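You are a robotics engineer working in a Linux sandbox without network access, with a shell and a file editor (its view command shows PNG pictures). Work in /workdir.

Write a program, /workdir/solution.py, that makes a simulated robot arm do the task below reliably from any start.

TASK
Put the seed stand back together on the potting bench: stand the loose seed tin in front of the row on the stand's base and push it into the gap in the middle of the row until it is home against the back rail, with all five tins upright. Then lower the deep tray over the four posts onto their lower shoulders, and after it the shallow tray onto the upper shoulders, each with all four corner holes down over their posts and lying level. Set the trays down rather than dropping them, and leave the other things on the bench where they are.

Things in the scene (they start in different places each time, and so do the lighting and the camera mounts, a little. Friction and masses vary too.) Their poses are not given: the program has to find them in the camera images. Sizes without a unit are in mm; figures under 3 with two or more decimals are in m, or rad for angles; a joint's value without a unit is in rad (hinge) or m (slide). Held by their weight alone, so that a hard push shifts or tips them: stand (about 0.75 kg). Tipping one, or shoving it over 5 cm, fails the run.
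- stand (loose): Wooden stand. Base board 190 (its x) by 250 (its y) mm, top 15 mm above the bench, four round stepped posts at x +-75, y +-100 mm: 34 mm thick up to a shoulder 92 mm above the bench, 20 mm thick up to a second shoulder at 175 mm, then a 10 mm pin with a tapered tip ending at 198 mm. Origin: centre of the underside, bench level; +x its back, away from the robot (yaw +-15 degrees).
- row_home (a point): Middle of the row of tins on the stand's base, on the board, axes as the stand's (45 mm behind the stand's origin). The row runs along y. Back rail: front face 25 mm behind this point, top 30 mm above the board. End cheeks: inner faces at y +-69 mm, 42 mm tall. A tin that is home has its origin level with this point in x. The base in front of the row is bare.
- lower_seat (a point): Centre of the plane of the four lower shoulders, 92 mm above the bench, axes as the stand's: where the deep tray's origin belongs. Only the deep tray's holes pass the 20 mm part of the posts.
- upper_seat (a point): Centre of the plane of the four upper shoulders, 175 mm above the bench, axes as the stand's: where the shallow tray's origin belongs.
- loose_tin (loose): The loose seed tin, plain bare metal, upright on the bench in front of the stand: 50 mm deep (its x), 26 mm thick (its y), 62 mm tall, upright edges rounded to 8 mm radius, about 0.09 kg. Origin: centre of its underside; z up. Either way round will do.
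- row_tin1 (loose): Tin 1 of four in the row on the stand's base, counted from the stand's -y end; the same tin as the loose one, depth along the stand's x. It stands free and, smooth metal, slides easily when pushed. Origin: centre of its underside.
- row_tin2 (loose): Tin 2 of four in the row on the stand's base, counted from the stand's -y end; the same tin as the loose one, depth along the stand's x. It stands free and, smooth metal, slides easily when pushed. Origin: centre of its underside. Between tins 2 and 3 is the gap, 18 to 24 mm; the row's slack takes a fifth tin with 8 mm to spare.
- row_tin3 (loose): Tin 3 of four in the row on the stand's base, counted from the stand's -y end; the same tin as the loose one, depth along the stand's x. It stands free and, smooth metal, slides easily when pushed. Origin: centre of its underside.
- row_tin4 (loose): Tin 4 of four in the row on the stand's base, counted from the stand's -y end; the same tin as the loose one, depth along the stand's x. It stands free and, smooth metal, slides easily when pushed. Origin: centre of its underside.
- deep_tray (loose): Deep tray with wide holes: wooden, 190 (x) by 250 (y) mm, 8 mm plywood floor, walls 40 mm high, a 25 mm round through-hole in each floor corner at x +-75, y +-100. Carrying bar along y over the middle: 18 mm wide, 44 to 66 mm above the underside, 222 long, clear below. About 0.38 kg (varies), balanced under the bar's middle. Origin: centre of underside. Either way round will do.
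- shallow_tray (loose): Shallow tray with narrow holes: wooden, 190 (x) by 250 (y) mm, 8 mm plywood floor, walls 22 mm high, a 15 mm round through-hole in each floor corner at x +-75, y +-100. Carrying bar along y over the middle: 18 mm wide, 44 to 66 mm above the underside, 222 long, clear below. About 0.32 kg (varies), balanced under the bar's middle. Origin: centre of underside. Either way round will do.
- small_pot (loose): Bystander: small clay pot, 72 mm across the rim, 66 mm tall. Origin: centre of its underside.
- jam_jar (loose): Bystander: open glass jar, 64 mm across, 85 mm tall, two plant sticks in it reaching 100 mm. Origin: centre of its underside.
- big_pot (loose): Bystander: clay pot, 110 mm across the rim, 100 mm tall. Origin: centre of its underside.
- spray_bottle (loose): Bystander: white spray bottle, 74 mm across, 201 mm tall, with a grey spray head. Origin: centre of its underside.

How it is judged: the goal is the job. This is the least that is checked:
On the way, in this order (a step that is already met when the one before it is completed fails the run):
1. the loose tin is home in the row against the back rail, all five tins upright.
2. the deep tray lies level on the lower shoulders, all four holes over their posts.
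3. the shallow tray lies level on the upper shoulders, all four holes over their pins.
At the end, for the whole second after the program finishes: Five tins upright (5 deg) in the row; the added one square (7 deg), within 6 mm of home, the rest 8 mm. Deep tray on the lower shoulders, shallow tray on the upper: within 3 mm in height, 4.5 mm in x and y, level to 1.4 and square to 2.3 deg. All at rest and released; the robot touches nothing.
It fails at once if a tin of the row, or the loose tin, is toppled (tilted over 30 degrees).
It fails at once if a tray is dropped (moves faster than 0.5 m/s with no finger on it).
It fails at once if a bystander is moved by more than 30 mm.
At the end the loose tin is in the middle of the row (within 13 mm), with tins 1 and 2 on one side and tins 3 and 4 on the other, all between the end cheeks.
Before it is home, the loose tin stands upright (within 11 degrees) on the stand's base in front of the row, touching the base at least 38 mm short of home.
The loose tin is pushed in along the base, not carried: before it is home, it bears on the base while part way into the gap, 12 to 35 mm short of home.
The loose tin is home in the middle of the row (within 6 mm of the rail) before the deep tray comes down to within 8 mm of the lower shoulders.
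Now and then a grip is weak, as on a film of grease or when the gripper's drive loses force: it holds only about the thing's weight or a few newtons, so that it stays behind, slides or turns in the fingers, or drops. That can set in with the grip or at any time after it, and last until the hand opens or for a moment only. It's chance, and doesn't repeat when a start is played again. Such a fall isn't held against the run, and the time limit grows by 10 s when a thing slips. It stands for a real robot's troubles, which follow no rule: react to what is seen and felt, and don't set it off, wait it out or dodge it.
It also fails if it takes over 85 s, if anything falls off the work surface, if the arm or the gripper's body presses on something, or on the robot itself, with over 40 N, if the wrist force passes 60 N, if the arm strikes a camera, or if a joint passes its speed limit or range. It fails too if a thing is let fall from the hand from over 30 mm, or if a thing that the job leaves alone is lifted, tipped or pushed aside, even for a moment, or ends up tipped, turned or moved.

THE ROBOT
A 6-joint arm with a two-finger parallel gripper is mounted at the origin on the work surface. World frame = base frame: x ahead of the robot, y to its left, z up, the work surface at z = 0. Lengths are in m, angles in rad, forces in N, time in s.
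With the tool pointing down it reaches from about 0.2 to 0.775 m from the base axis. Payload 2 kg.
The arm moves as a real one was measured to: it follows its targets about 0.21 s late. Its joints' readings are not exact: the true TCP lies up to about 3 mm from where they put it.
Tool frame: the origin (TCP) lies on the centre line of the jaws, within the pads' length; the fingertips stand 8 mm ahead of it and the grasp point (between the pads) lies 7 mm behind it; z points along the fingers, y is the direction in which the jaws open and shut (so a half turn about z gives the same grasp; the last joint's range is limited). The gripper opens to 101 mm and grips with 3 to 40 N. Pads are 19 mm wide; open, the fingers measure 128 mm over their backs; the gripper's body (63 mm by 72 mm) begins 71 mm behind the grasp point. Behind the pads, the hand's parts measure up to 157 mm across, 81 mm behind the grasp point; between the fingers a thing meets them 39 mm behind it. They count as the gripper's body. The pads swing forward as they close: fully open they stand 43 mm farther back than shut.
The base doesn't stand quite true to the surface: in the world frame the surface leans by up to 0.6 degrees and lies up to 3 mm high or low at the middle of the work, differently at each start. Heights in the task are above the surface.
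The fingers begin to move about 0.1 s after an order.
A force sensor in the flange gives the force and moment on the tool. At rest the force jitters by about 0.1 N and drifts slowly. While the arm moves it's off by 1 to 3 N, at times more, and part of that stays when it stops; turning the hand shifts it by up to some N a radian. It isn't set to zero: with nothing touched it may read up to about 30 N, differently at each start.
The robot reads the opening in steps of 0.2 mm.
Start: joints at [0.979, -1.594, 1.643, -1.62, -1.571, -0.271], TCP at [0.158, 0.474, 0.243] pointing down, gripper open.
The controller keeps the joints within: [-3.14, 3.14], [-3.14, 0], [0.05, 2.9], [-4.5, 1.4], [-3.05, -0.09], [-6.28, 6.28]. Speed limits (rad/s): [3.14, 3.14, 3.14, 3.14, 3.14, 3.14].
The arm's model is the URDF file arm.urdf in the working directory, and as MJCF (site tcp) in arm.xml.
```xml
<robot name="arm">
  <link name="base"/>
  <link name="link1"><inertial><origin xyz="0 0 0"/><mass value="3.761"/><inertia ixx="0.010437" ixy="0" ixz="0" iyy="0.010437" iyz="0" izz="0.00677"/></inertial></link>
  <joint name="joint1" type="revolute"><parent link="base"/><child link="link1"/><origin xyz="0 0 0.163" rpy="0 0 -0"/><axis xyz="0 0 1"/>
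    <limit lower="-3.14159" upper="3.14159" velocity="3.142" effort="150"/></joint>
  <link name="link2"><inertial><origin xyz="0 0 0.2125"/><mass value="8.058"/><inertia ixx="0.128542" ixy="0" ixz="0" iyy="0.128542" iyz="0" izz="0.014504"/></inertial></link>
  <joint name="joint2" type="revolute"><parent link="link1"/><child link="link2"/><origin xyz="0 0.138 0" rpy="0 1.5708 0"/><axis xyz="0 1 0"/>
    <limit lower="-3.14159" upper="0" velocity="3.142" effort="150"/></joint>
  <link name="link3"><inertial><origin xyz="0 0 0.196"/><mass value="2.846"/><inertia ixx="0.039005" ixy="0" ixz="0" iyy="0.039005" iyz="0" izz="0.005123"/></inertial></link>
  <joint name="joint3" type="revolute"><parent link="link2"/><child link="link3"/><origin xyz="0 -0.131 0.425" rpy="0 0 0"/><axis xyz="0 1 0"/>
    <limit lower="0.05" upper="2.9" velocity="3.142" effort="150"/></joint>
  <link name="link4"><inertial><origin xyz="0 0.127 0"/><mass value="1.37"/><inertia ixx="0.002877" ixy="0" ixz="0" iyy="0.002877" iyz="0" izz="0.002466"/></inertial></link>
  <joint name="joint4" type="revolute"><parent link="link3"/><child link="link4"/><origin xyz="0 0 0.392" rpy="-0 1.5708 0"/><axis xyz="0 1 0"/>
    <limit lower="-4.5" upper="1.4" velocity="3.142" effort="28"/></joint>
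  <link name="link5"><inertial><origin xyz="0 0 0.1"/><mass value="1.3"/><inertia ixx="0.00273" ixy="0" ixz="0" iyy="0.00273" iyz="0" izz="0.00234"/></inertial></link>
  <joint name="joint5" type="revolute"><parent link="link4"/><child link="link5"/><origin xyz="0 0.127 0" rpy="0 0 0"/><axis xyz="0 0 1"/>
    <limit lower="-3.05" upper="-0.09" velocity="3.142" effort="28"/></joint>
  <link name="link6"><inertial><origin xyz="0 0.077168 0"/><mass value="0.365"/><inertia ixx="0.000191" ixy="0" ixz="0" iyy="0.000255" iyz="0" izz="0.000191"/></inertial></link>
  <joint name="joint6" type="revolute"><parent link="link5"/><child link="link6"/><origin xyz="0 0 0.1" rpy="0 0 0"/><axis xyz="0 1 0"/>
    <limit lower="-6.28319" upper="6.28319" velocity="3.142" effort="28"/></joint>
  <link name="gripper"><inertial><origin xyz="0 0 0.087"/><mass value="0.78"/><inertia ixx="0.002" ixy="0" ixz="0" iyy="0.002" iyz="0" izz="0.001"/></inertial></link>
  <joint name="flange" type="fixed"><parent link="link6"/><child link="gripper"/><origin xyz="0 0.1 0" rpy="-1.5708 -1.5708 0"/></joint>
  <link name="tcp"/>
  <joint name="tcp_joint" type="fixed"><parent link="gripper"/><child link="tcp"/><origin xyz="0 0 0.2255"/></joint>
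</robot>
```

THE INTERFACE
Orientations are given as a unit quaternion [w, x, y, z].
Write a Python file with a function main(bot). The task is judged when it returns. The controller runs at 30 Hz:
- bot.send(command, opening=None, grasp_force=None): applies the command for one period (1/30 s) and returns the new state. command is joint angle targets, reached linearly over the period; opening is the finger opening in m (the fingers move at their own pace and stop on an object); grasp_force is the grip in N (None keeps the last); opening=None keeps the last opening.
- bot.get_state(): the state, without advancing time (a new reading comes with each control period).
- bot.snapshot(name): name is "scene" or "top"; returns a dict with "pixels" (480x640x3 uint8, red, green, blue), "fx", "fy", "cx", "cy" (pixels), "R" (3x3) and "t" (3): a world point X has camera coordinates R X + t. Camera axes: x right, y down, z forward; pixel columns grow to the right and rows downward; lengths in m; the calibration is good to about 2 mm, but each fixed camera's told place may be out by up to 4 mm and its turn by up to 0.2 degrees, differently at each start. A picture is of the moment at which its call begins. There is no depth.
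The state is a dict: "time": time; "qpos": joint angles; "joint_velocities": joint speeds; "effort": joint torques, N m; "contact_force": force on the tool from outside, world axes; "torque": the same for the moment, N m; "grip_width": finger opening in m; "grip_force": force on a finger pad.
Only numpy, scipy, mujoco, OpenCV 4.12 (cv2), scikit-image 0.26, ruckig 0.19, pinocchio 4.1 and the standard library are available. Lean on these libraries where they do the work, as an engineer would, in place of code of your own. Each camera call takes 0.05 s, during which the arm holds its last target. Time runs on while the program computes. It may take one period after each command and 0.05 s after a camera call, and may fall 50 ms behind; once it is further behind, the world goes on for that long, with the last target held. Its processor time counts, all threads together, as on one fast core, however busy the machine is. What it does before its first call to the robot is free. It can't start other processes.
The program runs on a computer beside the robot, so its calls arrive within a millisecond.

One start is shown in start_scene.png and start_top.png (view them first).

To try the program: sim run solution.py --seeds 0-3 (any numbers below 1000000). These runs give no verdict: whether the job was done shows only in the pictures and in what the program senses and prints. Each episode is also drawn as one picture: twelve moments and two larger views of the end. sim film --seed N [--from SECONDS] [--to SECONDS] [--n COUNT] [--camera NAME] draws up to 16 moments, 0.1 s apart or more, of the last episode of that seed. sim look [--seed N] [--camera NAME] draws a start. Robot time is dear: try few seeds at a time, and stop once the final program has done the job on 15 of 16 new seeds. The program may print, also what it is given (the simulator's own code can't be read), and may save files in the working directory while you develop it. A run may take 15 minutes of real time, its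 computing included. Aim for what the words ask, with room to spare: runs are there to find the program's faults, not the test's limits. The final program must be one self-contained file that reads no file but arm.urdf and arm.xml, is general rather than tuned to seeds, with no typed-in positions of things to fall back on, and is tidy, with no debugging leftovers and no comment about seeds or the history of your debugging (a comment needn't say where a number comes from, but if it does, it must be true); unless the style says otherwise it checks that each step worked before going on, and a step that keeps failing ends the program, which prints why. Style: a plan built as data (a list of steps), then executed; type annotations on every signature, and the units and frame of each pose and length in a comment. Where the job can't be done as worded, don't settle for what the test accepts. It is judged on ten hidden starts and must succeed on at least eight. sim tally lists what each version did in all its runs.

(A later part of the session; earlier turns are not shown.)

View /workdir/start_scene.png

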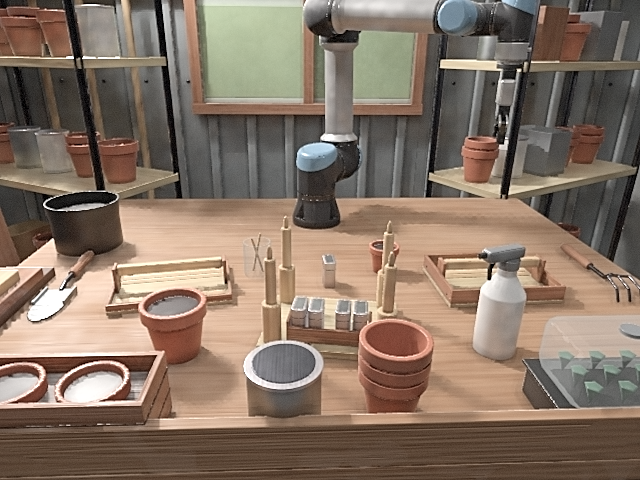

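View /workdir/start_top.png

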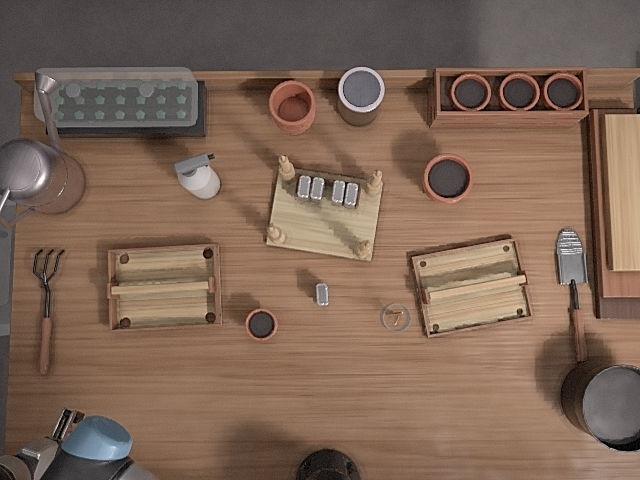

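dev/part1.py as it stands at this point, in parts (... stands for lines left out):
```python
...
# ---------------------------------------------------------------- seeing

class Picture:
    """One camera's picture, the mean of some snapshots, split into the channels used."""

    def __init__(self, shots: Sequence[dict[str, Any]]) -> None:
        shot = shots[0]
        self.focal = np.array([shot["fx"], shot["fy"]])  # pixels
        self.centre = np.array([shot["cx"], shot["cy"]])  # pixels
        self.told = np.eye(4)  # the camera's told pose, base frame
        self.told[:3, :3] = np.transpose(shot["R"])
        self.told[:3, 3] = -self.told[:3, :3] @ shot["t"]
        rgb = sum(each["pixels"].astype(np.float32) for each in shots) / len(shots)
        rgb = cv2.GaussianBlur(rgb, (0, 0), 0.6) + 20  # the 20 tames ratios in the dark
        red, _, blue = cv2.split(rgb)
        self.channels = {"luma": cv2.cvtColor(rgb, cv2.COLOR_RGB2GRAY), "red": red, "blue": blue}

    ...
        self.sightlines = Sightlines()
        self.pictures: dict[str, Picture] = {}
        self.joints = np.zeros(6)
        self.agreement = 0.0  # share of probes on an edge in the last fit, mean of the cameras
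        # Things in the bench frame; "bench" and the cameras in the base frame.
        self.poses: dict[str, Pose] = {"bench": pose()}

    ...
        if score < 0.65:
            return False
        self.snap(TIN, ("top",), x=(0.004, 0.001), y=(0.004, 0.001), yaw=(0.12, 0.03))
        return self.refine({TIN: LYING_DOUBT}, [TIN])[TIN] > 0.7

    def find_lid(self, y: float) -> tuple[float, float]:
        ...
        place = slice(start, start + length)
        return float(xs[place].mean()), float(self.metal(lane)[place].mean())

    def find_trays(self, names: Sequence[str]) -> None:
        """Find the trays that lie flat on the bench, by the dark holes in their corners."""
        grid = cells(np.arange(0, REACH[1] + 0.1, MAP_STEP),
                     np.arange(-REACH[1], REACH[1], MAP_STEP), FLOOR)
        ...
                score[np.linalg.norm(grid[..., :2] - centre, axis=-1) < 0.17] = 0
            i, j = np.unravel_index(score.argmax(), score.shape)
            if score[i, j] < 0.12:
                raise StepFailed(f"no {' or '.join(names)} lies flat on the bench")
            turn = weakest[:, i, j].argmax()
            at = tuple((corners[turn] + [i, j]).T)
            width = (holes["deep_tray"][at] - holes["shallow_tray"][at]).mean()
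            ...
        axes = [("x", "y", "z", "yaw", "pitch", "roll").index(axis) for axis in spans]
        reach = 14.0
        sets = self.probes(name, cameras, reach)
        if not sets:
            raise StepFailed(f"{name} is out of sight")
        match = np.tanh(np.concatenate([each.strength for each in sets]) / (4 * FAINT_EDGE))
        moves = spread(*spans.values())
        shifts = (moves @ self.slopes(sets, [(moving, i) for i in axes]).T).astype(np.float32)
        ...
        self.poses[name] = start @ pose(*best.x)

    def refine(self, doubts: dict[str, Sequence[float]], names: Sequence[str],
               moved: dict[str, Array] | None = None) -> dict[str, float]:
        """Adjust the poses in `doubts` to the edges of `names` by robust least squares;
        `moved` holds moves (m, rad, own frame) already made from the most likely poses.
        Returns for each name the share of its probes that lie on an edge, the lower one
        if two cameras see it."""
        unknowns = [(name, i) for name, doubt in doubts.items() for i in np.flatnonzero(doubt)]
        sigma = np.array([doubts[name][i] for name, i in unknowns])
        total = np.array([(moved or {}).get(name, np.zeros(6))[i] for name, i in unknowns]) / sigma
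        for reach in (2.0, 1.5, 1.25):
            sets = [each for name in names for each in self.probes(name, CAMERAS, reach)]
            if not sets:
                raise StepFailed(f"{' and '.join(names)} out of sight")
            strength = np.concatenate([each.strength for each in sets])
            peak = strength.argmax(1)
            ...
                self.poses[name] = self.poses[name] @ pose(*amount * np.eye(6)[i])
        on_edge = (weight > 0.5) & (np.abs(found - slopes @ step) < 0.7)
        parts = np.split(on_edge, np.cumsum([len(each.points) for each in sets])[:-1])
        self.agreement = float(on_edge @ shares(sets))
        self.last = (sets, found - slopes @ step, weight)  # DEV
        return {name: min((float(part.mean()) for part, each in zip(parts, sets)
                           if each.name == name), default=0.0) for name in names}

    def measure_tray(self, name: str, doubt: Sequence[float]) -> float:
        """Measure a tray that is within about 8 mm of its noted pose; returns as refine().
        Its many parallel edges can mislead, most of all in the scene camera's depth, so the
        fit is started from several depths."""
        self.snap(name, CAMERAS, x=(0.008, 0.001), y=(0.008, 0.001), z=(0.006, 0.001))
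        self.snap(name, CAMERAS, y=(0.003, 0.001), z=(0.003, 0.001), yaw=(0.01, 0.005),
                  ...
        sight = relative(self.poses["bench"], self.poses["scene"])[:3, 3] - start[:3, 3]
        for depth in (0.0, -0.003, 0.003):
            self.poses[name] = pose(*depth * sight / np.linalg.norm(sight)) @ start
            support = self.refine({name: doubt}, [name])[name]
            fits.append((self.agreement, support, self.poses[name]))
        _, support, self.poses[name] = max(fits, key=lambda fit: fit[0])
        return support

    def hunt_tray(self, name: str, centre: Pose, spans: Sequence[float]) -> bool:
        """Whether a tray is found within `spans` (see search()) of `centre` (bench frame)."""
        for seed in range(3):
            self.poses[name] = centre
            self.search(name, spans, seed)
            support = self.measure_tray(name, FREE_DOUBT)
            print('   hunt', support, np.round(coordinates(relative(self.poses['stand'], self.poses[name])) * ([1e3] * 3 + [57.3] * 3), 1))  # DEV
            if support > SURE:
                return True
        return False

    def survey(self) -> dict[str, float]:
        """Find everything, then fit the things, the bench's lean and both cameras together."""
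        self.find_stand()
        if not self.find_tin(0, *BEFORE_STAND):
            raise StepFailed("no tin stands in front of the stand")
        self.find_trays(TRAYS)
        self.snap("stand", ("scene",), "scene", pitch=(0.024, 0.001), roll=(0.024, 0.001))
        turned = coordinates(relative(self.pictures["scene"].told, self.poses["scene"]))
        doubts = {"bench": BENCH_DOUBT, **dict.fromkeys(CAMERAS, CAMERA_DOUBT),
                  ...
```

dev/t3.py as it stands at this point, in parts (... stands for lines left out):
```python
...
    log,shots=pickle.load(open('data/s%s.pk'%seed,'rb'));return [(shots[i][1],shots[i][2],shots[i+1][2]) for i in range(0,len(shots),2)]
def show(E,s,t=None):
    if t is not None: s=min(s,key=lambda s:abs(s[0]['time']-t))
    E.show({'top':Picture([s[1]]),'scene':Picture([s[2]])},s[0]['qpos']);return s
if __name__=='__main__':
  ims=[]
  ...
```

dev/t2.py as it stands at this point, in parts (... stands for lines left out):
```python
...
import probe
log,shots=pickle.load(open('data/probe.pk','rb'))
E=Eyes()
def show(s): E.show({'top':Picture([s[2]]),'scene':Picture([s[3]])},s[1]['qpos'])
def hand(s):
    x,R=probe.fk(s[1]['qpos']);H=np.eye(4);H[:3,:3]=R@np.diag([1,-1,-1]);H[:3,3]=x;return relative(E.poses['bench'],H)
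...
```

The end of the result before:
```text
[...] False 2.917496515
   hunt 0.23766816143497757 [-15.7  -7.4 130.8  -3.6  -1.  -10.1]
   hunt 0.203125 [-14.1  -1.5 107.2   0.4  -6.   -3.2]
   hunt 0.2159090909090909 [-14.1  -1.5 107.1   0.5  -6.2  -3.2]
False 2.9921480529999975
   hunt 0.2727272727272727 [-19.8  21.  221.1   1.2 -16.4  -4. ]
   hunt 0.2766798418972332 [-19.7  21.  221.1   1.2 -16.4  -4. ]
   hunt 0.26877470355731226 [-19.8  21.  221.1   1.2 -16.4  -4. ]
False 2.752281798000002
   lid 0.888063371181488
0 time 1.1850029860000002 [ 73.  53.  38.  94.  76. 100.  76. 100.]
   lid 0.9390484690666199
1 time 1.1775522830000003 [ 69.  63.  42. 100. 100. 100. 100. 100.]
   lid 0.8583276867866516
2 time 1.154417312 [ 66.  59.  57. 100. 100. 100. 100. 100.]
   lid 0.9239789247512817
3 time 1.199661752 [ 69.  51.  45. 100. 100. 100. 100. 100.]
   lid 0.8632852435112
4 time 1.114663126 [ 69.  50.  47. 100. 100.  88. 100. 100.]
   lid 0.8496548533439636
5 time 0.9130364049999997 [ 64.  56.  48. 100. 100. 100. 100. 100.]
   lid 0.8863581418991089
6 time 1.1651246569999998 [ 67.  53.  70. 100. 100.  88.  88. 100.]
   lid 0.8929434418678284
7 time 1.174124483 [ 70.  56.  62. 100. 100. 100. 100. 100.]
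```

```bash
cd /workdir; python - <<'E'
s=open('dev/part1.py').read()
def rep(a,b):
    global s
    assert s.count(a)>=1,a
    s=s.replace(a,b)
rep('''        self.agreement = float(on_edge @ shares(sets))
''','')
rep('''        self.agreement = 0.0  # share of probes on an edge in the last fit, mean of the cameras
''','')
rep('''moved: dict[str, Array] | None = None) -> dict[str, float]:''','''moved: dict[str, Array] | None = None) -> dict[str, dict[str, float]]:''')
rep('''        Returns for each name the share of its probes that lie on an edge, the lower one
        if two cameras see it."""''','''        Returns the support: per name and camera, the share of probes that lie on an edge."""''')
rep('''        return {name: min((float(part.mean()) for part, each in zip(parts, sets)
                           if each.name == name), default=0.0) for name in names}
''','''        support = {name: dict.fromkeys(SHAPES[name].cameras, 0.0) for name in names}
        for each, part in zip(sets, parts):
            support[each.name][each.camera] = float(part.mean())
        return support
''')
rep('''            if not sets:
                raise StepFailed(f"{' and '.join(names)} out of sight")
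''','''            if not sets:
                return support
''')
rep('''        support = {name: dict.fromkeys(SHAPES[name].cameras, 0.0) for name in names}
        for each, part''','''        for each, part''')
rep('''        for reach in (2.0, 1.5, 1.25):
''','''        support = {name: dict.fromkeys(SHAPES[name].cameras, 0.0) for name in names}
        for reach in (2.0, 1.5, 1.25):
''')
rep('''        if not sets:
            raise StepFailed(f"{name} is out of sight")
''','''        if not sets:
            return
''')
rep('''[TIN])[TIN] > 0.7''','''[TIN])[TIN]["top"] > SURE''')
rep('''noted pose; returns as refine().
        Its many parallel edges can mislead, most of all in the scene camera's depth, so the
        fit is started from several depths."""''','''noted pose, and return the lower of
        the cameras' supports. Its many parallel edges can mislead, most of all in the scene
        camera's depth, so the fit is started from several depths."""''')
rep('''            support = self.refine({name: doubt}, [name])[name]
            fits.append((self.agreement, support, self.poses[name]))
        _, support, self.poses[name] = max(fits, key=lambda fit: fit[0])
        return support
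''','''            fits.append((self.refine({name: doubt}, [name])[name].values(), self.poses[name]))
        support, self.poses[name] = max(fits, key=lambda fit: sum(fit[0]))
        return min(support)
''')
rep('''            self.search(name, spans, seed)
''','''            self.search(name, spans, seed)
            self.snap(name, CAMERAS, x=(0.004, 0.001), z=(0.008, 0.001), yaw=(0.02, 0.01),
                      pitch=(0.08, 0.008))
''')
rep('''    def survey(self) -> dict[str, float]:''','''    def survey(self) -> dict[str, dict[str, float]]:''')
open('dev/part1.py','w').write(s)

s=open('dev/part2.py').read()
rep('''        self.held_width: float | None = None
''','''        self.held_width: float | None = None  # m; None while nothing is held
        self.grip_weak = False  # whether the pads have lost force since they gripped
''')
rep('''        if self.held_width is not None and self.state["grip_width"] < self.held_width - 0.005:
            self.held_width = None
            raise StepFailed("it slipped out of the fingers")
''','''        if self.held_width is not None:
            if self.state["grip_force"] < 0.7 * self.squeeze and not self.grip_weak: print('   weak at', self.state['time'], self.state['grip_force'])  # DEV
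            self.grip_weak |= self.state["grip_force"] < 0.7 * self.squeeze
            if self.state["grip_width"] < self.held_width - 0.005:
                self.held_width = None
                raise StepFailed("it slipped out of the fingers")
''')
rep('''before it. If `until` comes true, go back to where that began and return True."""''','''before it. If `until` comes true, stop there and return True."""''')
rep('''            if until is not None and until():
                self.joints = self.trail[0]
                self.trail.extend([self.joints] * len(self.trail))
                return True
        for _ in range(4 if until is not None else 0):
            self.tick(self.joints)
            if until():
                self.joints = self.trail[0]
                return True
        return False
''','''            if until is not None and until():
                return True
        return False

    def probe(self, goal: Pose, pace: Pace, direction: Array, limit: float,
              until: Callable[[], bool] | None = None) -> bool:
        """Move to `goal` unless `until` comes true or more than `limit` N opposes `direction`
        (both base frame). In that last case go back to where the contact began; return True."""
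        def resisted() -> bool:
            return -self.force() @ direction > limit

        self.move([goal], pace, until=lambda: resisted() or (until is not None and until()))
        for _ in range(3):  # the arm is still catching up
            if not resisted():
                self.wait(PERIOD)
        if resisted():
            self.joints = self.trail[0]
        return resisted()
''')
rep('''        self.held_width = self.state["grip_width"]
''','''        self.held_width, self.grip_weak = self.state["grip_width"], False
''')
rep("SLIDE, FEEL = Pace(0.04, 0.4), Pace(0.012, 0.3)","SINK, SLIDE, CREEP, FEEL = Pace(0.06, 0.4), Pace(0.04, 0.4), Pace(0.022, 0.3), Pace(0.012, 0.3)")
i=s.index("# ---------------------------------------------------------------- the job")
s=s[:i]+'''# ---------------------------------------------------------------- the job

CRUISE = 0.29  # m, bench frame: the TCP's height in free travel, over everything
LOW_CRUISE = 0.125  # m, bench frame: the same between the front posts, over tins and pots
PARK = pose(0.27, 0.1, CRUISE, yaw=0.8)   # the hand, bench frame: out of the top camera's way
TIN_GRIP = pose(z=0.029)                  # the hand in the tin frame
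TRAY_GRIP = pose(z=0.044, yaw=np.pi / 2)  # the hand in the tray frame
OPENING, SQUEEZE = 0.05, 30.0  # m, N
TIN_SPOT_X = ROW_X - 2 * TIN_HALF[0] - 0.012  # m, stand frame: where the tin is stood
DOORSTEP_X = -BOARD_HALF[0] - 0.036  # m, stand frame: a tin here is clear of the board
# The hand in a frame on the leading bottom edge of the shut pads, leaning back so that
# nothing else of it meets the tins.
PUSHER = pose(pitch=np.radians(-10)) @ pose(-0.0095, 0, 0.008)
PUSH_HEIGHT = BOARD_TOP + 0.017  # m, stand frame: below the top of the back rail
PUSH_LIMIT = 2.8  # N: more than the tins need, less than it takes to shove the stand
CARRY_HEIGHT = 0.23  # m, bench frame: a carried tray's underside, over posts and bottle
SEATS = {"deep_tray": LOWER_SEAT, "shallow_tray": UPPER_SEAT}
# How each tray goes down the posts: height of its underside (m, stand frame), pace, and the
# force (N) that ends the move. It is slowest where it can meet a shoulder.
PAST_PINS = [(UPPER_SEAT + 0.004, CREEP, 3.0), (UPPER_SEAT - 0.005, FEEL, 3.0)]
DESCENTS = {"shallow_tray": PAST_PINS,
            "deep_tray": [*PAST_PINS, (LOWER_SEAT + 0.005, SINK, 6.0),
                          (LOWER_SEAT + 0.005, CREEP, 4.0), (LOWER_SEAT - 0.005, FEEL, 3.0)]}
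# Sideways offsets (m, stand frame) to try in turn when a tray catches on the posts.
NUDGES = [(0.0, 0.0), (0.002, 0.0), (-0.002, 0.0), (0.0, 0.002), (0.0, -0.002),
          (0.003, 0.003), (-0.003, -0.003), (0.003, -0.003), (-0.003, 0.003)]


def raised(frame: Pose, height: float) -> Pose:
    """`frame` moved straight up or down to z = `height` (m, same frame)."""
    return pose(z=height - frame[2, 3]) @ frame


def hole_heights(tray: Pose) -> Array:
    """The z (m) of the four holes of a tray at the pose `tray`, in that pose's frame."""
    return transform(tray, np.c_[POSTS, np.zeros(4)])[:, 2]


def log(job, *a):  # DEV
    print('%5.1f' % job.arm.state['time'], *[np.round(coordinates(x) * ([1e3] * 3 + [57.3] * 3), 1).tolist() if isinstance(x, np.ndarray) and x.shape == (4, 4) else np.round(x, 2).tolist() if isinstance(x, (np.ndarray, float)) else x for x in a])  # DEV


class Job:
    """The actions and checks of the plan. Poses are in the bench frame unless noted."""

    def __init__(self, bot: Any) -> None:
        self.eyes = Eyes()
        self.arm = Arm(bot)
        self.poses = self.eyes.poses
        self.bench = pose()  # the bench frame in the base frame, as the arm finds it
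        self.support: dict[str, dict[str, float]] = {}  # of the survey
        self.tin_placed = pose()  # where the arm last let go of the tin
        self.tin_seen = True  # whether the tin has been seen since it was last touched

    @property
    def hand(self) -> Pose:
        return relative(self.bench, self.arm.hand)

    @property
    def heading(self) -> float:
        """The stand's yaw (rad, bench frame)."""
        return float(coordinates(self.poses["stand"])[3])

    def on_stand(self, name: str) -> Array:
        """Where a thing is in the stand frame: x, y, z (m), yaw, pitch, roll (rad)."""
        return coordinates(facing(relative(self.poses["stand"], self.poses[name]), 0))

    def move(self, goals: Sequence[Pose], pace: Pace, blend: float = 0.0,
             until: Callable[[], bool] | None = None) -> bool:
        """Arm.move() in the bench frame."""
        return self.arm.move([self.bench @ goal for goal in goals], pace, blend, until)

    def lower(self, goal: Pose, pace: Pace, limit: float,
              until: Callable[[], bool] | None = None) -> bool:
        """Move the hand down to `goal`; True if it met more than `limit` N on the way."""
        return self.arm.probe(self.bench @ goal, pace, -self.bench[:3, 2], limit, until)

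    def travel(self, goal: Pose, height: float = CRUISE) -> None:
        """Take the empty hand up to `height` (m), across, and down to `goal`."""
        height = max(height, self.hand[2, 3], goal[2, 3])
        self.move([raised(self.hand, height), raised(goal, height), goal], FREE, 0.02)

    def grasp(self, hand: Pose, width: float, cruise: float) -> None:
        """Travel at `cruise` (m), come down to the pose `hand`, and grip `width` m."""
        self.arm.opening = OPENING
        self.travel(hand @ pose(z=0.048), cruise)
        self.arm.tare()
        if self.lower(hand, NEAR, 8.0):
            raise StepFailed("the fingers came down on something")
        self.arm.grip(width, SQUEEZE)
        log(self, 'gripped', self.arm.state['grip_width'] * 1e3, self.arm.state['grip_force'])  # DEV

    def look(self) -> None:
        """Take fresh pictures; the arm must be at rest."""
        shots = {camera: self.arm.bot.snapshot(camera) for camera in CAMERAS}
        self.eyes.show({camera: Picture(shot) for camera, shot in shots.items()},
                       self.arm.state["qpos"])

    def look_from(self, hand: Pose, cruise: float) -> None:
        """Travel to the pose `hand` at `cruise` (m) and take fresh pictures there."""
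        self.travel(hand, cruise)
        self.arm.wait(0.2)
        self.look()

    def measure_stand(self) -> None:
        """Follow the stand, which may have been nudged."""
        before = self.poses['stand']  # DEV
        self.eyes.snap("stand", CAMERAS, x=(0.016, 0.001), y=(0.012, 0.001), yaw=(0.06, 0.008))
        support = self.eyes.refine({"stand": LYING_DOUBT}, ["stand"])["stand"]
        log(self, 'stand moved', relative(before, self.poses['stand']), np.array(list(support.values())))  # DEV
        if max(support.values()) < PLAUSIBLE:
            raise StepFailed("the stand is not where it was")

    # The survey.

    def survey(self) -> None:
        self.look()
        self.support = self.eyes.survey()
        self.bench = self.poses["bench"]
        log(self, 'bench', self.bench, 'stand', self.poses['stand'], 'tin', self.poses[TIN])  # DEV

    def check_survey(self) -> None:
        for name, support in self.support.items():
            if support["top"] < PLAUSIBLE or (name == "stand" and support["scene"] < PLAUSIBLE):
                raise StepFailed(f"the edges of {name} are not in the pictures")

    def forget(self) -> None:
        self.poses.clear()
        self.poses["bench"] = pose()

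    # The tin.

    def gap_y(self) -> float:
        """The line to push along (m, stand frame): mid-gap, as far as the slack allows."""
        middle = (self.on_stand("row_tin2")[1] + self.on_stand("row_tin3")[1]) / 2
        return float(np.clip(middle, -0.003, 0.003))

    def look_at_row(self) -> None:
        """Draw the hand up and out between the front posts, and look."""
        self.look_from(self.poses["stand"] @ pose(-0.17, 0, LOW_CRUISE), LOW_CRUISE)
        self.measure_stand()

    def stand_tin(self) -> None:
        """Pick the tin up, wherever it stands, and stand it on the board facing the gap."""
        stand, tin = self.poses["stand"], facing(self.poses[TIN], self.heading)
        self.tin_seen = False
        self.grasp(tin @ TIN_GRIP, 2 * TIN_HALF[1], LOW_CRUISE)
        spot = stand @ pose(TIN_SPOT_X, self.gap_y(), BOARD_TOP)
        if tin[2, 3] > BOARD_TOP / 2:
            way = [each @ pose(z=0.004) for each in (tin, spot)]
        else:
            way = [raised(each, BOARD_TOP + 0.01) for each in (tin, stand @ pose(DOORSTEP_X), spot)]

        def tin_x() -> float:
            """How far in the carried tin is (m, stand frame)."""
            return float(relative(stand, self.hand)[0, 3])

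        if self.move([each @ TIN_GRIP for each in way], NEAR, 0.005,
                     until=lambda: self.arm.grip_weak and tin_x() < -BOARD_HALF[0]):
            back = min(0.0, DOORSTEP_X - tin_x())
            self.move([pose(*back * stand[:3, 0]) @ self.hand], NEAR)
            self.set_down(raised(self.hand, TIN_GRIP[2, 3] - 0.002))
            raise StepFailed("the grip went weak, so the tin was put down again")
        self.set_down(spot @ pose(z=-0.005) @ TIN_GRIP)
        self.tin_placed = self.hand @ np.linalg.inv(TIN_GRIP)
        log(self, 'tin set', relative(stand, self.tin_placed), self.arm.force())  # DEV

    def set_down(self, lowest: Pose) -> None:
        """Lower what is held until it bears, the hand going to `lowest` at most; let go."""
        self.arm.tare()
        self.lower(lowest, CREEP, 2.5)
        self.arm.wait(0.1)
        self.arm.open(OPENING)

    def find_tin_on_board(self) -> bool:
        self.tin_seen = self.eyes.find_tin(BOARD_TOP, (-BOARD_HALF[0] - 0.03, 0.018), (-0.1, 0.1)) \\
            and self.on_stand(TIN)[0] > -BOARD_HALF[0]
        return self.tin_seen

    def check_tin_stands(self) -> None:
        """The tin must face the gap. How far it is from where the jaws centred it is the
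        sideways error between arm and cameras, which is taken out from here on."""
        self.look_at_row()
        if not self.find_tin_on_board():
            raise StepFailed("the tin does not stand on the board")
        x, y, _, yaw = self.on_stand(TIN)[:4]
        error = relative(self.tin_placed, self.poses[TIN])[1, 3]
        log(self, 'tin stands', relative(self.poses['stand'], self.poses[TIN]), 'gap', self.gap_y() * 1e3, 'error', error * 1e3)  # DEV
        if abs(error) < 0.012:
            self.bench = self.bench @ pose(*-error * self.tin_placed[:3, 1])
        if abs(x - TIN_SPOT_X) > 0.012 or abs(y - self.gap_y()) > 0.0015 or abs(yaw) > 0.06:
            raise StepFailed(f"the tin stands {(y - self.gap_y()) * 1000:+.1f} mm off the gap's "
                             f"line, turned {np.degrees(yaw):+.0f} degrees")

    def recover_tin(self) -> None:
        """Let go and find the tin again, unless it has just been seen."""
        if not self.tin_seen:
            self.arm.open(OPENING)
            self.look_from(PARK, CRUISE)
            self.measure_stand()
            if not (self.find_tin_on_board() or self.eyes.find_tin(0, *BEFORE_STAND)):
                raise StepFailed("the tin is nowhere to be seen standing upright")

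    def push_tin(self) -> None:
        """Push the tin along the board with the shut fingertips until the rail stops it."""
        stand, (x, y) = self.poses["stand"], self.on_stand(TIN)[:2]
        ahead = (self.bench @ stand)[:3, 0]  # base frame

        def behind(tin_x: float) -> Pose:
            """The hand's pose that touches the tin when that is at `tin_x` (m, stand frame)."""
            return stand @ pose(tin_x - TIN_HALF[0], y, PUSH_HEIGHT) @ PUSHER

        self.arm.opening = 0.0
        self.travel(behind(x - 0.015), LOW_CRUISE)
        self.arm.tare()
        for goal, pace in ((ROW_X - 0.01, SLIDE), (ROW_X + 0.01, FEEL)):
            if self.arm.probe(self.bench @ behind(goal), pace, ahead, PUSH_LIMIT):
                break
        log(self, 'pushed', pace, relative(behind(ROW_X), self.hand), self.arm.force())  # DEV
        self.move([pose(*-0.012 * stand[:3, 0]) @ self.hand], NEAR)

    def check_row(self) -> None:
        """Five lids must lie side by side at the rail, the added one square in the middle."""
        self.look_at_row()
        line = self.on_stand(TIN)[1]
        for name, place in zip((TIN, *ROW), (0, -2, -1, 1, 2)):
            y = line if name == TIN else place * 0.027
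            x, lid = self.eyes.find_lid(y)
            log(self, name, x * 1e3, lid)  # DEV
            if lid < 0.6:
                raise StepFailed(f"{name} is not to be seen upright in its place")
            self.poses[name] = self.poses["stand"] @ pose(x, y, BOARD_TOP)
            if ROW_X - x > (0.0035 if name == TIN else 0.007):
                raise StepFailed(f"{name} is {(ROW_X - x) * 1000:.0f} mm short of the rail")
        self.eyes.snap(TIN, CAMERAS, y=(0.004, 0.001), yaw=(0.15, 0.03))
        self.eyes.refine({TIN: LYING_DOUBT}, [TIN])
        log(self, 'home', relative(self.poses['stand'], self.poses[TIN]))  # DEV
        if abs(self.on_stand(TIN)[3]) > np.radians(5.5):
            raise StepFailed("the tin is not square in the row")

    def recover_push(self) -> None:
        """If the tin caught at the mouth of the gap, stand it up in front of the gap anew."""
        if self.on_stand(TIN)[0] < 0.004:
            for name in ROW:
                self.eyes.snap(name, CAMERAS, x=(0.003, 0.001), y=(0.005, 0.001), yaw=(0.09, 0.03))
            self.eyes.snap(TIN, CAMERAS, x=(0.003, 0.001), y=(0.008, 0.001), yaw=(0.24, 0.03))
            self.stand_tin()
            self.check_tin_stands()

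    # The trays.

    def over_posts(self, height: float, nudge: Sequence[float] = (0.0, 0.0)) -> Pose:
        """The pose of a level tray at `height`, off centre by `nudge` (m, stand frame)."""
        return self.poses["stand"] @ pose(*nudge, height)

    def fetch_tray(self, name: str) -> None:
        """Grip a tray by its bar and bring it over the posts."""
        tray = facing(self.poses[name], self.heading)
        self.grasp(tray @ TRAY_GRIP, 2 * BAR_HALF[0], CRUISE)
        hover = self.over_posts(PIN_TIP + 0.016)
        if tray[2, 3] > LOWER_SEAT / 2:  # askew on the posts: level it about its highest hole
            level = pose(*tray[:2, 3], hole_heights(tray).max() + 0.002, coordinates(tray)[3])
            self.move([each @ TRAY_GRIP for each in (level, raised(level, hover[2, 3]), hover)], SINK)
            return

        def weak_on_the_way_up() -> bool:
            return self.arm.grip_weak and np.linalg.norm(self.hand[:2, 3] - tray[:2, 3]) < 0.04

        way = [raised(tray, CARRY_HEIGHT), raised(hover, CARRY_HEIGHT), hover]
        if self.move([each @ TRAY_GRIP for each in way], CARRY, 0.012, weak_on_the_way_up):
            above = self.hand[2, 3] - (tray @ TRAY_GRIP)[2, 3]
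            self.move([tray @ pose(z=height) @ TRAY_GRIP for height in (above, min(above, 0.03))],
                      CARRY, 0.02)
            self.set_down(tray @ pose(z=-0.002) @ TRAY_GRIP)
            raise StepFailed("the grip went weak, so the tray was put down again")

    def measure_grip(self, name: str, grip: Pose) -> Pose:
        """The hand's pose in the frame of the tray it holds, believed to be `grip`."""
        self.arm.wait(0.3)
        self.look()
        self.poses[name] = expected = self.hand @ np.linalg.inv(grip)
        support = self.eyes.measure_tray(name, HELD_DOUBT)
        log(self, name, relative(self.poses['stand'], self.poses[name]), support)  # DEV
        if support < SURE:  # it may have slid or turned in the fingers
            near = self.poses[name]
            if not self.eyes.hunt_tray(name, expected @ pose(z=-0.01),
                                       (0.006, 0.025, 0.02, 0.02, 0.01, 0.3)):
                if support < PLAUSIBLE:
                    raise StepFailed("the tray is not to be seen in the hand")
                self.poses[name] = near
        return relative(self.poses[name], self.hand)

    def line_up(self, name: str) -> Pose:
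        """Bring the held tray's holes over the pins by sight. Returns the hand's pose in the
        tray frame."""
        grip = TRAY_GRIP
        for _ in range(4):
            grip = self.measure_grip(name, grip)
            offset = self.on_stand(name)
            close = np.abs(offset[:2]).max() < 0.003 and np.abs(offset[3:]).max() < 0.02
            self.move([self.over_posts(PIN_TIP + (0.004 if close else 0.012)) @ grip], NEAR)
            if close:
                break
        return grip

    def sink_tray(self, name: str, grip: Pose, nudge: Sequence[float]) -> float:
        """Lower the held tray until it bears. Returns its height then (m, stand frame)."""
        def height() -> float:
            return float((self.hand @ np.linalg.inv(grip))[2, 3])

        self.move([self.over_posts(height(), nudge) @ grip], NEAR)
        self.arm.tare()
        for goal, pace, limit in DESCENTS[name]:
            # After a slip the tray may hang lower than thought, which rules out the fast pace.
            unsure = (lambda: self.arm.grip_weak) if pace is SINK else None
            if goal < height() - 0.001 and self.lower(self.over_posts(goal, nudge) @ grip,
                                                      pace, limit, unsure):
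                break
        log(self, 'lowered', nudge, height() * 1e3, self.arm.force())  # DEV
        return height()

    def seat_tray(self, name: str) -> None:
        """Carry a tray over the posts, line it up and lower it onto its shoulders."""
        if self.tray_is_seated(name):
            return
        self.fetch_tray(name)
        grip = self.line_up(name)
        for nudge in NUDGES:
            if self.sink_tray(name, grip, nudge) < SEATS[name] + 0.004:
                break
            if self.arm.grip_weak or nudge == NUDGES[-1]:
                break  # it bears on the posts: let go, and let the check tell where
            self.move([pose(z=0.003) @ self.hand], NEAR)
        self.arm.wait(0.1)
        self.arm.open(OPENING)

    def tray_is_seated(self, name: str) -> bool:
        offset = self.on_stand(name) - [0, 0, SEATS[name], 0, 0, 0]
        return bool((np.abs(offset) < [0.004, 0.004, 0.003, 0.035, 0.02, 0.02]).all())

    def check_tray(self, name: str) -> None:
        self.look_from(self.poses["stand"] @ pose(-0.22, 0, CRUISE, np.pi / 2), CRUISE)
        self.poses[name] = self.over_posts(SEATS[name])
        self.measure_stand()
        support = self.eyes.measure_tray(name, FREE_DOUBT)
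        log(self, name, relative(self.poses['stand'], self.poses[name]), support)  # DEV
        if support < PLAUSIBLE or not self.tray_is_seated(name):
            raise StepFailed("the tray does not lie level on its shoulders")

    def recover_tray(self, name: str) -> None:
        """Let go and find the tray again: flat on the bench, or somewhere on the posts."""
        if self.arm.held_width is not None:
            self.arm.tare()
            self.lower(raised(self.hand, (self.over_posts(SEATS[name]) @ TRAY_GRIP)[2, 3]), CREEP, 3.0)
        self.arm.open(OPENING)
        self.look_from(PARK, CRUISE + 0.02)
        self.poses.pop(name, None)
        self.measure_stand()
        if self.eyes.find_trays([name]) \\
                and self.eyes.refine({name: LYING_DOUBT}, [name])[name]["top"] > SURE:
            log(self, 'found', self.poses[name])  # DEV
            return
        low, high = SEATS[name] - 0.004, PIN_TIP + 0.004
        if not self.eyes.hunt_tray(name, self.over_posts((low + high) / 2),
                                   (0.03, 0.03, (high - low) / 2, 0.15, 0.25, 0.25)):
            raise StepFailed("the tray lies neither flat on the bench nor on the posts")


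# ---------------------------------------------------------------- the plan

@dataclass(frozen=True)
class Step:
    title: str
    act: Callable[[Job], None]
    check: Callable[[Job], None]
    recover: Callable[[Job], None]  # makes ready for another try
    tries: int = 4


PLAN = [
    Step("find the things on the bench", Job.survey, Job.check_survey, Job.forget),
    Step("stand the loose tin in front of the gap", Job.stand_tin, Job.check_tin_stands,
         Job.recover_tin, tries=6),
    Step("push the tin home", Job.push_tin, Job.check_row, Job.recover_push),
    *(Step(f"seat the {name.replace('_', ' ')}", partial(Job.seat_tray, name=name),
           partial(Job.check_tray, name=name), partial(Job.recover_tray, name=name))
      for name in TRAYS),
]


def carry_out(job: Job, step: Step) -> bool:
    """Try a step until its check passes; False if it never does."""
    for attempt in range(1, step.tries + 1):
        try:
            if attempt > 1:
                step.recover(job)
            step.act(job)
            step.check(job)
        except StepFailed as reason:
            print(f"{job.arm.state['time']:5.1f} s  {step.title}, try {attempt}: {reason}")
        else:
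            print(f"{job.arm.state['time']:5.1f} s  {step.title}: done")
            return True
    return False


def main(bot: Any) -> None:
    cv2.setNumThreads(1)
    job = Job(bot)
    for step in PLAN:
        if not carry_out(job, step):
            print(f"Giving up: could not {step.title}.")
            return
    print("The seed stand is back together.")
'''
open('dev/part2.py','w').write(s)

s=open('dev/part1.py').read()
rep('''    """One camera's picture, the mean of some snapshots, split into the channels used."""

    def __init__(self, shots: Sequence[dict[str, Any]]) -> None:
        shot = shots[0]
''','''    """One camera's snapshot, split into the channels used."""

    def __init__(self, shot: dict[str, Any]) -> None:
''')
rep('''        rgb = sum(each["pixels"].astype(np.float32) for each in shots) / len(shots)
        rgb = cv2.GaussianBlur(rgb, (0, 0), 0.6) + 20  # the 20 tames ratios in the dark
''','''        rgb = cv2.GaussianBlur(shot["pixels"].astype(np.float32), (0, 0), 0.6)
        rgb += 20  # tames ratios in the dark
''')
rep('''Sequence[str]) -> None:
        """Find the trays that lie flat on the bench, by the dark holes in their corners."""''','''Sequence[str]) -> bool:
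        """Whether these trays lie flat on the bench, found by the dark holes in their corners."""''')
rep('''                raise StepFailed(f"no {' or '.join(names)} lies flat on the bench")
''','''                return False
''')
rep('''yaw=(0.04, 0.008))

    # Measuring''','''yaw=(0.04, 0.008))
        return True

    # Measuring''')
rep('''        self.find_trays(TRAYS)
''','''        if not self.find_trays(TRAYS):
            raise StepFailed("the two trays do not lie on the bench")
''')
open('dev/part1.py','w').write(s)
E
sed -i 's/Picture(\[s\[1\]\])/Picture(s[1])/;s/Picture(\[s\[2\]\])/Picture(s[2])/' dev/t3.py; dev/go.sh 1-4
```

```text
seed 1: ran (47.66 s, 0.69 s of it while the program computed)
  peaks (forces smoothed over 0.04 s; joint_speed as a share of its limit): {'wrist_N': 22.05, 'joint_speed': 0.71}
  printed:
       lid 0.8892534375190735
      0.0 bench [0.0, -0.0, 1.0, 0.0, 0.5, 0.1] stand [639.5, 45.8, 0.0, 12.8, 0.0, 0.0] tin [435.0, -25.7, 0.0, 27.9, 0.0, 0.0]
      0.0 s  find the things on the bench: done
      4.0 gripped 25.45 26.74
      7.4 tin set [-17.0, -0.1, 16.1, 0.0, 0.0, 0.0] [0.42, -0.47, 1.73]
      8.7 stand moved [-0.0, -0.0, 0.0, 0.0, 0.0, 0.0] [0.81, 0.72]
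       lid 0.8368235230445862
      8.7 tin stands [-19.8, 7.2, 15.0, 0.4, 0.0, 0.0] gap -0.03 error 7.25
      8.7 s  stand the loose tin in front of the gap, try 1: the tin stands +7.3 mm off the gap's line, turned +0 degrees
     11.4 gripped 25.45 27.15
     12.9 tin set [-17.0, -0.0, 16.0, 0.0, 0.0, -0.0] [-0.45, 0.48, 2.21]
     14.1 stand moved [0.1, -0.0, 0.0, -0.0, 0.0, 0.0] [0.81, 0.74]
       lid 0.8495163321495056
     14.1 tin stands [-16.4, -0.1, 15.0, -0.1, 0.0, 0.0] gap -0.01 error -0.03
     14.1 s  stand the loose tin in front of the gap: done
     18.5 pushed Pace(speed=0.012, acceleration=0.3) [-0.2, 0.0, 0.0, -0.0, 0.0, 0.0] [-3.48, -0.65, 1.6]
     20.2 stand moved [0.8, -0.0, 0.0, 0.0, 0.0, 0.0] [0.8, 0.75]
     20.2 loose_tin 44.25 0.95
     20.2 row_tin1 43.25 0.95
     20.2 row_tin2 44.25 0.94
     20.2 row_tin3 43.75 0.95
     20.2 row_tin4 43.25 0.94
     20.2 home [44.1, -0.3, 15.0, 0.3, 0.0, 0.0]
     20.2 s  push the tin home: done
     24.2 gripped 17.27 27.65
     27.3 deep_tray [-0.7, -0.8, 214.9, 0.2, 0.2, -0.1] 0.72
     32.7 lowered (0.0, 0.0) 93.05 [-1.63, -0.38, 5.6]
     34.7 stand moved [0.0, 0.1, 0.0, 0.1, 0.0, 0.0] [0.78, 0.65]
     34.7 deep_tray [0.1, 0.4, 92.0, -0.2, -0.4, -0.1] 0.64
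     34.7 s  seat the deep tray: done
     38.0 gripped 17.27 28.12
     40.9 shallow_tray [-0.8, 6.5, 213.3, 0.4, 0.2, 0.2] 0.66
     41.6 shallow_tray [0.0, 0.1, 210.0, 0.0, 0.1, -0.0] 0.6
     44.4 lowered (0.0, 0.0) 175.85 [-0.38, 0.69, 5.84]
     46.1 stand moved [0.3, -0.4, 0.0, 0.1, 0.0, 0.0] [1.0, 0.6]
     46.1 shallow_tray [-0.0, 0.8, 175.1, -0.2, -0.2, -0.0] 0.64
     46.1 s  seat the shallow tray: done
    The seed stand is back together.
    REC data/run_8813506816.pk
seed 2: ran (47.29 s, 0.56 s of it while the program computed)
  peaks (forces smoothed over 0.04 s; joint_speed as a share of its limit): {'wrist_N': 23.4, 'joint_speed': 0.65}
  printed:
       lid 0.9402216076850891
      0.0 bench [-0.0, -0.0, -2.9, 0.0, -0.2, 0.5] stand [631.7, -17.1, 0.0, -11.8, 0.0, 0.0] tin [431.6, 2.7, 0.0, 15.0, 0.0, 0.0]
      0.0 s  find the things on the bench: done
      3.8 gripped 25.45 26.9
      7.3 tin set [-17.0, 0.6, 16.1, 0.0, 0.0, -0.0] [-0.08, -0.15, 0.74]
      8.5 stand moved [0.1, 0.0, 0.0, -0.0, 0.0, 0.0] [0.75, 0.68]
       lid 0.7350852489471436
      8.5 tin stands [-18.5, 3.4, 15.0, 0.3, 0.0, 0.0] gap 0.55 error 2.9
      8.5 s  stand the loose tin in front of the gap, try 1: the tin stands +2.9 mm off the gap's line, turned +0 degrees
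     11.2 gripped 25.45 27.05
     12.7 tin set [-17.0, 0.5, 16.0, -0.0, 0.0, -0.0] [-0.17, -0.58, 1.39]
     13.9 stand moved [0.0, 0.0, 0.0, 0.0, 0.0, 0.0] [0.76, 0.7]
       lid 0.7219800353050232
     13.9 tin stands [-16.6, 0.7, 15.0, -0.4, 0.0, 0.0] gap 0.52 error 0.12
     13.9 s  stand the loose tin in front of the gap: done
     18.3 pushed Pace(speed=0.012, acceleration=0.3) [-0.2, -0.0, 0.0, -0.0, 0.0, 0.0] [-3.91, 1.18, 2.47]
     20.0 stand moved [0.8, -0.1, 0.0, -0.0, 0.0, 0.0] [0.82, 0.71]
     20.0 loose_tin 43.75 0.99
     20.0 row_tin1 43.25 0.99
     20.0 row_tin2 43.25 1.0
     20.0 row_tin3 43.75 0.99
     20.0 row_tin4 43.25 0.99
     20.0 home [44.1, 2.3, 15.0, 0.2, 0.0, 0.0]
     20.0 s  push the tin home: done
     24.5 gripped 17.27 27.54
     27.5 deep_tray [-0.3, -0.5, 214.6, 0.2, 0.4, -0.0] 0.69
     32.9 lowered (0.0, 0.0) 93.05 [-1.72, -0.12, 5.06]
     34.9 stand moved [-0.3, 0.0, 0.0, 0.1, 0.0, 0.0] [0.8, 0.62]
     34.9 deep_tray [0.1, -0.2, 92.2, -0.1, -0.3, 0.0] 0.63
     34.9 s  seat the deep tray: done
     38.2 gripped 17.27 27.96
     41.3 shallow_tray [-0.2, 0.5, 208.3, 0.5, 0.4, -0.2] 0.66
     44.0 lowered (0.0, 0.0) 175.85 [-0.58, -0.18, 7.38]
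     45.8 stand moved [-0.1, 0.2, 0.0, -0.1, 0.0, 0.0] [1.0, 0.58]
     45.8 shallow_tray [-0.1, -0.2, 175.6, 0.2, -0.0, -0.0] 0.63
     45.8 s  seat the shallow tray: done
    The seed stand is back together.
    REC data/run_8816396947.pk
seed 3: ran (42.49 s, 0.62 s of it while the program computed)
  peaks (forces smoothed over 0.04 s; joint_speed as a share of its limit): {'wrist_N': 20.75, 'joint_speed': 0.45}
  printed:
       lid 0.860382616519928
      0.0 bench [0.0, 0.0, -8.4, -0.0, -0.7, 0.1] stand [621.9, -24.5, 0.0, 2.4, 0.0, 0.0] tin [423.5, 65.2, 0.0, -10.4, 0.0, 0.0]
      0.0 s  find the things on the bench: done
      4.1 gripped 25.45 27.43
      7.7 tin set [-17.0, -0.3, 16.1, 0.0, 0.0, -0.0] [0.12, -0.46, 0.86]
      9.0 stand moved [-0.1, 0.0, 0.0, -0.0, 0.0, 0.0] [0.78, 0.65]
       lid 0.8467762470245361
      9.0 tin stands [-16.7, 0.6, 15.0, 0.3, 0.0, 0.0] gap -0.31 error 0.94
      9.0 s  stand the loose tin in front of the gap: done
     13.7 pushed Pace(speed=0.012, acceleration=0.3) [2.3, -0.0, -0.4, -0.0, 0.0, -0.0] [-4.24, 0.43, 1.75]
     15.4 stand moved [1.3, 0.0, 0.0, 0.0, 0.0, 0.0] [0.83, 0.63]
     15.4 loose_tin 43.75 0.97
     15.4 row_tin1 43.25 0.97
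     15.4 row_tin2 43.75 0.97
     15.4 row_tin3 43.75 0.96
     15.4 row_tin4 43.25 0.97
     15.4 home [44.4, 2.1, 15.0, -0.0, 0.0, 0.0]
     15.4 s  push the tin home: done
     19.9 gripped 17.27 28.4
     22.9 deep_tray [-2.2, 0.1, 215.2, 0.4, 0.5, -0.0] 0.69
     28.4 lowered (0.0, 0.0) 93.45 [0.08, 0.34, 7.8]
     30.3 stand moved [-0.2, -0.3, 0.0, -0.0, 0.0, 0.0] [0.8, 0.54]
     30.3 deep_tray [-0.3, 0.2, 91.9, 0.0, -0.5, -0.2] 0.6
     30.3 s  seat the deep tray: done
     33.6 gripped 17.27 27.97
     36.5 shallow_tray [-2.6, 1.3, 213.9, 0.3, 0.4, -0.1] 0.65
     39.2 lowered (0.0, 0.0) 176.25 [-0.53, -0.09, 5.94]
     41.0 stand moved [-0.3, 0.0, 0.0, -0.1, 0.0, 0.0] [0.95, 0.49]
     41.0 shallow_tray [0.3, -0.2, 175.4, -0.2, -0.1, 0.1] 0.64
     41.0 s  seat the shallow tray: done
    The seed stand is back together.
    REC data/run_8805373307.pk
seed 4: ran (49.26 s, 0.59 s of it while the program computed)
  peaks (forces smoothed over 0.04 s; joint_speed as a share of its limit): {'wrist_N': 21.05, 'joint_speed': 0.63}
  printed:
       lid 0.8515114784240723
      0.0 bench [0.0, 0.0, 4.3, -0.0, 0.4, -0.1] stand [656.2, 1.4, 0.0, -12.1, 0.0, 0.0] tin [433.9, 62.5, 0.0, -21.0, 0.0, 0.0]
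      0.0 s  find the things on the bench: done
      4.2 gripped 25.45 27.43
      7.8 tin set [-17.0, 0.4, 16.8, -0.0, 0.0, -0.0] [0.39, 0.38, 0.04]
      9.0 stand moved [-0.1, -0.0, 0.0, 0.0, 0.0, 0.0] [0.8, 0.64]
       lid 0.7845165133476257
      9.0 tin stands [-17.1, 1.9, 15.0, 1.0, 0.0, 0.0] gap 0.37 error 1.49
      9.0 s  stand the loose tin in front of the gap, try 1: the tin stands +1.5 mm off the gap's line, turned +1 degrees
     11.7 gripped 25.45 27.67
     13.2 tin set [-17.0, 0.4, 16.0, 0.0, -0.0, 0.0] [-0.49, -0.33, 1.41]
     14.4 stand moved [0.0, 0.0, 0.0, 0.0, 0.0, 0.0] [0.8, 0.64]
       lid 0.7837268114089966
     14.4 tin stands [-16.8, 0.3, 15.0, 0.8, 0.0, 0.0] gap 0.35 error -0.02
     14.4 s  stand the loose tin in front of the gap: done
     19.1 pushed Pace(speed=0.012, acceleration=0.3) [2.6, 0.0, -0.5, -0.0, 0.0, -0.0] [-4.68, 0.68, 1.91]
     20.8 stand moved [1.1, 0.1, 0.0, 0.1, 0.0, 0.0] [0.85, 0.61]
     20.8 loose_tin 43.75 0.94
     20.8 row_tin1 43.25 0.95
     20.8 row_tin2 43.75 0.94
     20.8 row_tin3 43.75 0.94
     20.8 row_tin4 43.75 0.92
     20.8 home [44.0, 1.6, 15.0, 0.5, 0.0, 0.0]
     20.8 s  push the tin home: done
     25.4 gripped 17.27 28.06
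     28.4 deep_tray [-3.1, -1.5, 213.7, 0.1, 0.6, -0.1] 0.66
     29.1 deep_tray [-0.2, -0.1, 210.0, 0.0, 0.1, -0.0] 0.71
     34.5 lowered (0.0, 0.0) 93.05 [0.18, 0.05, 5.15]
     36.5 stand moved [-0.7, 0.0, 0.0, 0.0, 0.0, 0.0] [0.72, 0.42]
     36.5 deep_tray [0.7, 0.1, 92.3, -0.0, -0.2, 0.1] 0.68
     36.5 s  seat the deep tray: done
     39.7 gripped 17.27 27.94
     42.6 shallow_tray [-3.1, -0.0, 209.7, 0.3, 0.5, 0.1] 0.61
     43.3 shallow_tray [0.0, -0.0, 210.2, -0.0, 0.1, -0.1] 0.65
     46.0 lowered (0.0, 0.0) 176.25 [-0.18, -0.39, 3.23]
     47.8 stand moved [-0.1, 0.3, 0.0, -0.1, 0.0, 0.0] [1.0, 0.26]
     47.8 shallow_tray [-0.0, -0.6, 175.7, 0.3, 0.2, 0.0] 0.71
     47.8 s  seat the shallow tray: done
    The seed stand is back together.
    REC data/run_8821120766.pk
seed 1 drawn, picture: /workdir/pics/film_15_1.png
seed 2 drawn, picture: /workdir/pics/film_15_2.png
seed 3 drawn, picture: /workdir/pics/film_15_3.png
seed 4 drawn, picture: /workdir/pics/film_15_4.png
4 run
```

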